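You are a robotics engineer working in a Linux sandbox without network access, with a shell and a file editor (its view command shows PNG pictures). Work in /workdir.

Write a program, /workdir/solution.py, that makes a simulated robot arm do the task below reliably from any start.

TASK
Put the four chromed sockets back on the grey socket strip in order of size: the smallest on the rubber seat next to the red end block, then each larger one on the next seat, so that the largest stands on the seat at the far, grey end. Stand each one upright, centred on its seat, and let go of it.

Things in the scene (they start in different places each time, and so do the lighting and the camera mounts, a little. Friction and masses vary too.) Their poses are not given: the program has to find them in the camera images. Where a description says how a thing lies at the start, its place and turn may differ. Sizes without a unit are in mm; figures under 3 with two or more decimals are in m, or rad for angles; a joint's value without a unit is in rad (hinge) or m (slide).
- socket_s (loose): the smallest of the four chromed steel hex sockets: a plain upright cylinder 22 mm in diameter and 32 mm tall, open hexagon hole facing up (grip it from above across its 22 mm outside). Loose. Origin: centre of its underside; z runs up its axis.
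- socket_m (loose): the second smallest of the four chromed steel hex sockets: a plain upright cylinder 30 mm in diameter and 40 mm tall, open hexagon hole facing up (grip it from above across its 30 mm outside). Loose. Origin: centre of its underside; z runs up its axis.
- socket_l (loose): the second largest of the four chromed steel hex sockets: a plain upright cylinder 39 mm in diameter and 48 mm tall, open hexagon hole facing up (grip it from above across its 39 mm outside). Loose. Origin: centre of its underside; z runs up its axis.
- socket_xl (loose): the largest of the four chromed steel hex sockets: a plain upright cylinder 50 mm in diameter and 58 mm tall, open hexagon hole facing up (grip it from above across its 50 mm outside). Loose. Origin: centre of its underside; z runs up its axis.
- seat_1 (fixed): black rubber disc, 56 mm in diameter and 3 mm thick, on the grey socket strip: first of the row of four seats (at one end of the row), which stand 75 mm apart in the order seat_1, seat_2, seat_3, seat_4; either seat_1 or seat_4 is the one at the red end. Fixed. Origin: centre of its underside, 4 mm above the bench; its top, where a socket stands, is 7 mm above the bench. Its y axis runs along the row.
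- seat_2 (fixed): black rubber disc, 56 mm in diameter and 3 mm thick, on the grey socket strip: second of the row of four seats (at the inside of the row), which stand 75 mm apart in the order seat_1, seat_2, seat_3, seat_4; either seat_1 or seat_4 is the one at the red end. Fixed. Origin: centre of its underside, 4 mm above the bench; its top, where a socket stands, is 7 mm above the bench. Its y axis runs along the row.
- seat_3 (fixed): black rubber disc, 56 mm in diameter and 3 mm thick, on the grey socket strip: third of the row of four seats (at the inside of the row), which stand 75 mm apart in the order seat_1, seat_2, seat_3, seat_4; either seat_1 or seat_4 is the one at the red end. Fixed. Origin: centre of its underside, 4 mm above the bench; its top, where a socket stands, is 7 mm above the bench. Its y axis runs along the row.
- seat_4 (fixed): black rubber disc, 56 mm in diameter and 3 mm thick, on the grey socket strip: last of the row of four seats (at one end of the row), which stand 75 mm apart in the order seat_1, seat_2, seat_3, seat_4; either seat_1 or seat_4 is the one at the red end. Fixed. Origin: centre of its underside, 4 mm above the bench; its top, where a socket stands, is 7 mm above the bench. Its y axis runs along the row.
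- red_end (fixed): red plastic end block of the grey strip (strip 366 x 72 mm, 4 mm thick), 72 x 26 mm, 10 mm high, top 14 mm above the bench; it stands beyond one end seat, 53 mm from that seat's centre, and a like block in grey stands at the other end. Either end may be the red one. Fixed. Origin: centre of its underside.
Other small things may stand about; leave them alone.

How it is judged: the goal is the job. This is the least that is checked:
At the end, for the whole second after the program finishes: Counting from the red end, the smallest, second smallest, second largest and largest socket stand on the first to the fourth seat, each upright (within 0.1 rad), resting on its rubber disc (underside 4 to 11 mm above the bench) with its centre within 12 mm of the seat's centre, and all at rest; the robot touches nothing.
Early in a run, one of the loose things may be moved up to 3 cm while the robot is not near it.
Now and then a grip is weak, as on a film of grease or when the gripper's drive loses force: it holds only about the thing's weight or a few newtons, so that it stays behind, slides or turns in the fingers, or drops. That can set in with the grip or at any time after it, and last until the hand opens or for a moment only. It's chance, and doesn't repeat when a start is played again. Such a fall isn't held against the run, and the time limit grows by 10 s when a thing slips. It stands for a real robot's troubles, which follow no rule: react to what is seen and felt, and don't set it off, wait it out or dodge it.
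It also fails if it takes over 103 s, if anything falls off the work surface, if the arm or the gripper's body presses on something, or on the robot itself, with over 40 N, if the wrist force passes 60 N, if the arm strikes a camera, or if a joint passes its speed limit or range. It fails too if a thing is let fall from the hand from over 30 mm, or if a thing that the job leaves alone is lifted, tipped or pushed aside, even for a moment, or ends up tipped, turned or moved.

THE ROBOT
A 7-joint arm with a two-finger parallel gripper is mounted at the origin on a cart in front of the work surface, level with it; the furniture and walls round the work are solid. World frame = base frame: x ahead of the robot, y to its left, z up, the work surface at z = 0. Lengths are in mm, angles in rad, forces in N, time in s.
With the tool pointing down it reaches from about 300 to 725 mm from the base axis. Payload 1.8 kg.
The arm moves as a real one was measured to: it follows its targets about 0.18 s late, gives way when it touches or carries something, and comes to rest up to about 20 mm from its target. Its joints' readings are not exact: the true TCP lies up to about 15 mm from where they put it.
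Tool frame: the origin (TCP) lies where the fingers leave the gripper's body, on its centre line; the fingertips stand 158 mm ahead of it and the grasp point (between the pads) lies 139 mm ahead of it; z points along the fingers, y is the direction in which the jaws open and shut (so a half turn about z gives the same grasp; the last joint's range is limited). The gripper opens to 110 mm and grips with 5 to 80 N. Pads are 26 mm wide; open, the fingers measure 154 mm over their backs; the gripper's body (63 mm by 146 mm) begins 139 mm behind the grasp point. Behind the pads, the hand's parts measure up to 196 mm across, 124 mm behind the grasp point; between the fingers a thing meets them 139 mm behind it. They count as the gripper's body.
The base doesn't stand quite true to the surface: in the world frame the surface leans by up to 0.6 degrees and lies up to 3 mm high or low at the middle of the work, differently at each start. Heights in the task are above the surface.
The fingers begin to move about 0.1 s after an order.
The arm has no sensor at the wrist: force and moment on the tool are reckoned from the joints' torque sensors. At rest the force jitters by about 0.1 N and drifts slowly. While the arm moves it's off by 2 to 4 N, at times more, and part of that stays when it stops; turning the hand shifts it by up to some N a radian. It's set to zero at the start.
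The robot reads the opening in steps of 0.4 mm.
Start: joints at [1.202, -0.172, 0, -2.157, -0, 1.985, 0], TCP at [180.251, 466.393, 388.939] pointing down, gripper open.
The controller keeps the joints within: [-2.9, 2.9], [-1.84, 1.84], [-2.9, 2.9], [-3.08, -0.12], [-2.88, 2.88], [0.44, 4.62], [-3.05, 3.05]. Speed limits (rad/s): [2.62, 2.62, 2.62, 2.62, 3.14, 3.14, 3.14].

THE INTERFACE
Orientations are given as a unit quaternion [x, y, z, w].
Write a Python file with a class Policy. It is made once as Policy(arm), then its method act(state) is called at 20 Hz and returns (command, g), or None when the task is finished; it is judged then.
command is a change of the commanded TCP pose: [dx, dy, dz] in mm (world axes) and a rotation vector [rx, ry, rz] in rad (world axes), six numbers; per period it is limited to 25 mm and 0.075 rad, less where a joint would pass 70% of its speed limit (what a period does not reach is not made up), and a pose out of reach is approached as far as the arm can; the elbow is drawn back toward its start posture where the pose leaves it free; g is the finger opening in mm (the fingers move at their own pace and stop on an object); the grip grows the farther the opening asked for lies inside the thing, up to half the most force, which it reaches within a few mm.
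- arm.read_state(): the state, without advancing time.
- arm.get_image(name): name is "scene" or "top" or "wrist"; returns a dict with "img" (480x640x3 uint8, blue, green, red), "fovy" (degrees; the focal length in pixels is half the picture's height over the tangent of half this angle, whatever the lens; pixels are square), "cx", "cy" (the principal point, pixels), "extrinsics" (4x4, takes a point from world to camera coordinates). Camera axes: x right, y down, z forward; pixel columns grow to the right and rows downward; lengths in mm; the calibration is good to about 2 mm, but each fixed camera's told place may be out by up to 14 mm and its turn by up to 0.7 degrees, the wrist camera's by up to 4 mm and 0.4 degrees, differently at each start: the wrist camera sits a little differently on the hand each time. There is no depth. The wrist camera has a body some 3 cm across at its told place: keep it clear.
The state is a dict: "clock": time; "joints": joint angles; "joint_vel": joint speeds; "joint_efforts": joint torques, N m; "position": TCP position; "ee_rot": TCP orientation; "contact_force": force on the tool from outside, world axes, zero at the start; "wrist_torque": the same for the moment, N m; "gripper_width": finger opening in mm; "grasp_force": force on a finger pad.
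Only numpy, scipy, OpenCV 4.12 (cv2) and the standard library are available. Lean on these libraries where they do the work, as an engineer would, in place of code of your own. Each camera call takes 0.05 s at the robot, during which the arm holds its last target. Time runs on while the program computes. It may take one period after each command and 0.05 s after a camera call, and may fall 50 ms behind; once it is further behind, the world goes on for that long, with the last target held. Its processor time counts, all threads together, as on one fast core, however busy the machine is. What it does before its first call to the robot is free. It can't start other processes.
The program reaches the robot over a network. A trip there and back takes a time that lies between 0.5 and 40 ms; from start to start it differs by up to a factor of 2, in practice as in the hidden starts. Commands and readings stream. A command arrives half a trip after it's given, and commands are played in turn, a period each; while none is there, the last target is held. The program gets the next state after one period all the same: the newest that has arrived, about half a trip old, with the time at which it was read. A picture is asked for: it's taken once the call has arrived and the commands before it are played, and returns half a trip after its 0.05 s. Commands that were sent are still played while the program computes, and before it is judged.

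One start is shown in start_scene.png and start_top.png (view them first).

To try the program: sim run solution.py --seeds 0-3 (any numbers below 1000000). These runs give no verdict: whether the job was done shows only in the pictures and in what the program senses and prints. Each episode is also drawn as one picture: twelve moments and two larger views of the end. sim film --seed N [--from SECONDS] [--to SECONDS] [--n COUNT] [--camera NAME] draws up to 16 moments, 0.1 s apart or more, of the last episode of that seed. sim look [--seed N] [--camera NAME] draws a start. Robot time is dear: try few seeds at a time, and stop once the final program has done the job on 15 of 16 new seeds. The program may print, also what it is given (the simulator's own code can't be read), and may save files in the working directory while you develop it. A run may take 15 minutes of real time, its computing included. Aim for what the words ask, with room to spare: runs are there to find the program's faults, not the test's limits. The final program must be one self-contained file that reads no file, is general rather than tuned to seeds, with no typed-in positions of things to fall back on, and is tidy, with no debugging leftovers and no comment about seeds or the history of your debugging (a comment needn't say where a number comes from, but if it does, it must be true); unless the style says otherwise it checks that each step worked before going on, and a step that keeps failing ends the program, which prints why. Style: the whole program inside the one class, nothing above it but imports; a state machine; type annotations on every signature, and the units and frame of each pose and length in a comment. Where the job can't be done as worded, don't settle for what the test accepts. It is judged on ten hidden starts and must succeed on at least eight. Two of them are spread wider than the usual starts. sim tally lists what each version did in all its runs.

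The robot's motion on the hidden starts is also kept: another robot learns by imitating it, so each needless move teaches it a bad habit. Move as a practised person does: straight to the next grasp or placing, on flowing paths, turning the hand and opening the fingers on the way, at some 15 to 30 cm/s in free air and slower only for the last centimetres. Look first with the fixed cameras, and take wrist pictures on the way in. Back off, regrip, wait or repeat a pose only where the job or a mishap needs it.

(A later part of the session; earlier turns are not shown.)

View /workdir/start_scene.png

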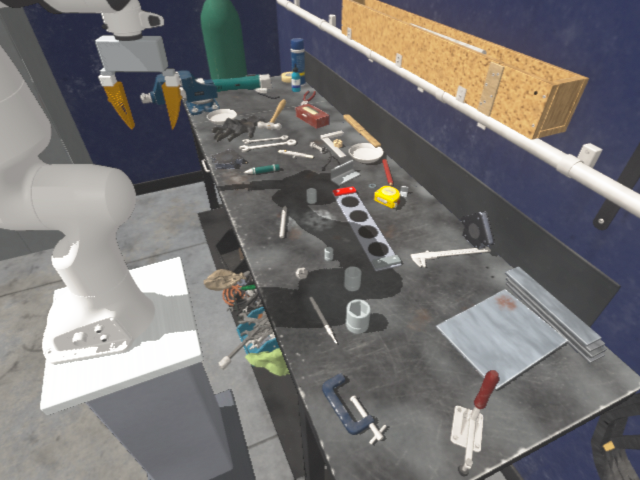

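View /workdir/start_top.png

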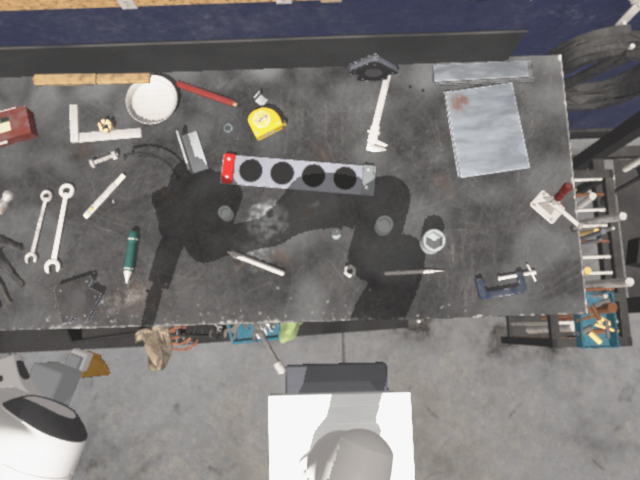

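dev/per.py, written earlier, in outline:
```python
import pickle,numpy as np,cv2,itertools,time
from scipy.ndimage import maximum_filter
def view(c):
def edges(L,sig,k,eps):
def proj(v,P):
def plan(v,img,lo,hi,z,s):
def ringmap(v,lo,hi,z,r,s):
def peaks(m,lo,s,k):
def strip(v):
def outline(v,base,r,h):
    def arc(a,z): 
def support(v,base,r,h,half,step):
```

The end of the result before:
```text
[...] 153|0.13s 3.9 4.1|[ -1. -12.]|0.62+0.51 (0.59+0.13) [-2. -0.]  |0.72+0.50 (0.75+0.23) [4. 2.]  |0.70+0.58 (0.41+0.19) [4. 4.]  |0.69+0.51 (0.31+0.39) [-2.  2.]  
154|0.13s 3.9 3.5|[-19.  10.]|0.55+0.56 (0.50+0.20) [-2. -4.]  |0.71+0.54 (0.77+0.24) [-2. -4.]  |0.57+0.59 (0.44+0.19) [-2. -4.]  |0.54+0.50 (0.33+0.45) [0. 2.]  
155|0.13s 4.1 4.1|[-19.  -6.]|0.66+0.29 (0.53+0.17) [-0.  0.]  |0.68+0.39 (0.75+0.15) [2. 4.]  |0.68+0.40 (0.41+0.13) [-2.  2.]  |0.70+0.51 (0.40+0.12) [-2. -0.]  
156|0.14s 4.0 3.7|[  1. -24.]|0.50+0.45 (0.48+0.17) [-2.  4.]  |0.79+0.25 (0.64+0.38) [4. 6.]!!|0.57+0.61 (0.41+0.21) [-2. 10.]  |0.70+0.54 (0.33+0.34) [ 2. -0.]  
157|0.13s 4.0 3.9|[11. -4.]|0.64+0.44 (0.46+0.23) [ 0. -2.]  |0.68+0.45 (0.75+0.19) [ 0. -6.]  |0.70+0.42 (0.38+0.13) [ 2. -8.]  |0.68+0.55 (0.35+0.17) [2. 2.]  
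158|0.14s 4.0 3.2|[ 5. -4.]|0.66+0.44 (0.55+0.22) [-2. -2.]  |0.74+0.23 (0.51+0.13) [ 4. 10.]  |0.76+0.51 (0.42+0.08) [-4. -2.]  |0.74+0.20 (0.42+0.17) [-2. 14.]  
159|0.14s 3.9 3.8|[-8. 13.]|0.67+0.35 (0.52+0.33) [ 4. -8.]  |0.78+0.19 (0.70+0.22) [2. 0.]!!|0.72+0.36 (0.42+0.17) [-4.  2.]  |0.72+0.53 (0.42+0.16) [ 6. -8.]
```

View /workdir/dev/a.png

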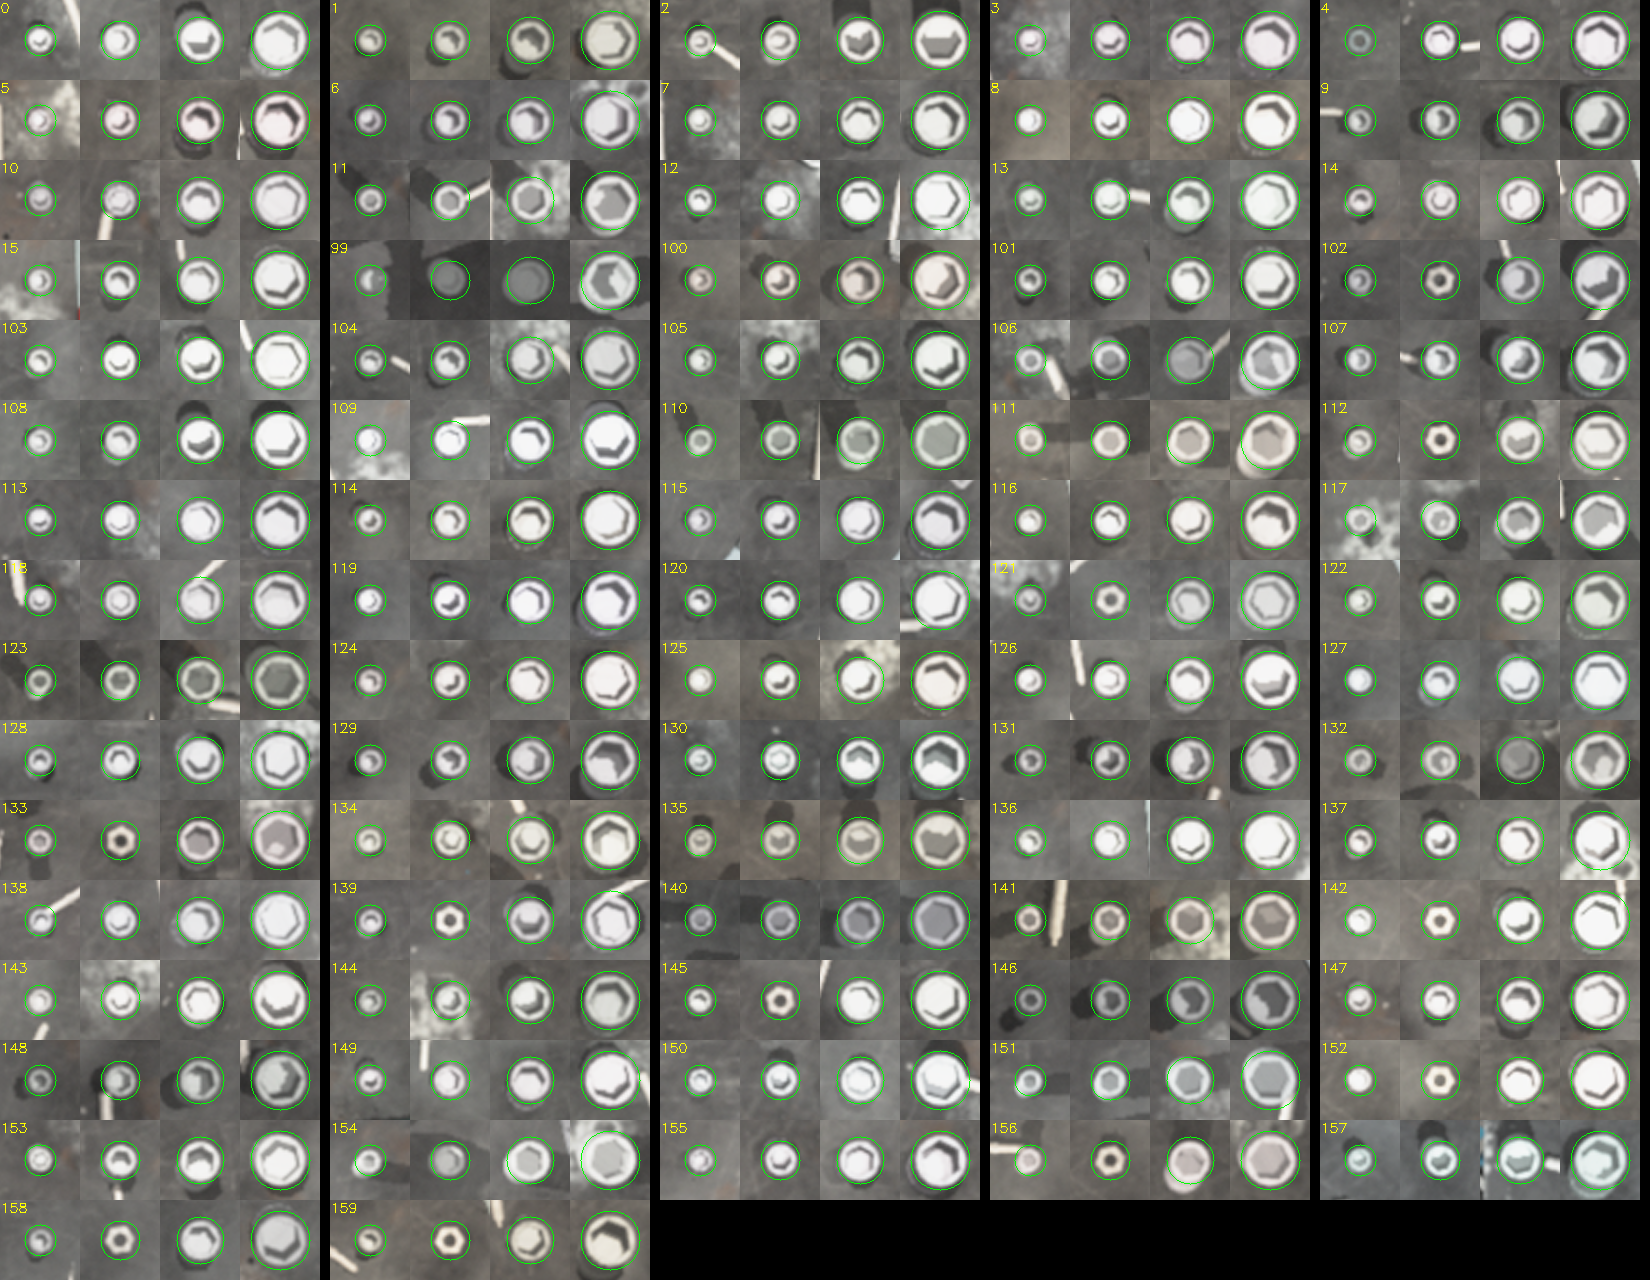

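```bash
cd /workdir; cat > dev/v6.py <<'E'
import sys;sys.path.insert(0,'dev')
from per import *
np.set_printoptions(precision=2,suppress=True)
ims=[]
for i in (112,158,145,152,4):
    d=pickle.load(open(f'data/s_{i}.pkl','rb'));T,st,ab,off,C,best=survey(d)
    print(i);[print('  ',np.round(c[:3],2),c[3],c[4]) for c in C[1 if i!=4 else 0][:5]]
    ims.append(np.hstack([cv2.resize(d['top']['img'][140:320,150:530],None,fx=2.5,fy=2.5,interpolation=cv2.INTER_CUBIC),cv2.resize(d['scene']['img'][170:400,210:470],(510,450),interpolation=cv2.INTER_CUBIC)]))
cv2.imwrite('dev/a.png',np.vstack(ims))
E
python3 dev/v6.py
```

View /workdir/dev/a.png

```text
112
   [0.94 0.76 0.17] [444.5  20.5] [4. 8.]
   [0.69 0.44 0.26] [518. 154.] [0. 0.]
   [0.67 0.51 0.15] [ 587.  -321.5] [ -6. -14.]
   [0.58 0.44 0.14] [ 480.5 -222.5] [10. 14.]
   [0.57 0.38 0.18] [524.  107.5] [8. 8.]
158
   [0.97 0.74 0.23] [485.  16.] [ 4. 10.]
   [0.84 0.54 0.3 ] [ 404. -146.] [-2. -6.]
   [0.64 0.51 0.13] [764. 466.] [ -8. -14.]
   [0.62 0.45 0.18] [518. 136.] [ 2. 14.]
   [0.57 0.47 0.1 ] [ 573.5 -470. ] [ 8. 14.]
145
   [0.98 0.76 0.21] [447.5 -29. ] [4. 8.]
   [0.94 0.72 0.22] [473.   98.5] [-6. -4.]
   [0.82 0.51 0.31] [411.5 -95. ] [-2. -2.]
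   [0.64 0.45 0.19] [750.5 458.5] [ 4. 14.]
   [0.59 0.46 0.14] [ 560. -470.] [14.  4.]
152
   [0.93 0.76 0.16] [398.   77.5] [ -8. -14.]
   [0.88 0.69 0.2 ] [332. 331.] [-4. 14.]
   [0.82 0.52 0.31] [ 432.5 -258.5] [ -2. -10.]
   [0.66 0.4  0.26] [443.   -6.5] [-2. -8.]
   [0.62 0.41 0.21] [422.  491.5] [ -6. -10.]
4
   [0.81 0.5  0.31] [ 353.  -201.5] [ 2. -6.]
   [0.71 0.62 0.1 ] [758.  242.5] [ 8. 12.]
   [0.71 0.53 0.18] [429.5 475. ] [-14. -12.]
   [0.58 0.46 0.12] [647. 199.] [ 8. 14.]
   [0.58 0.44 0.13] [ 510.5 -488. ] [ 14. -14.]
```

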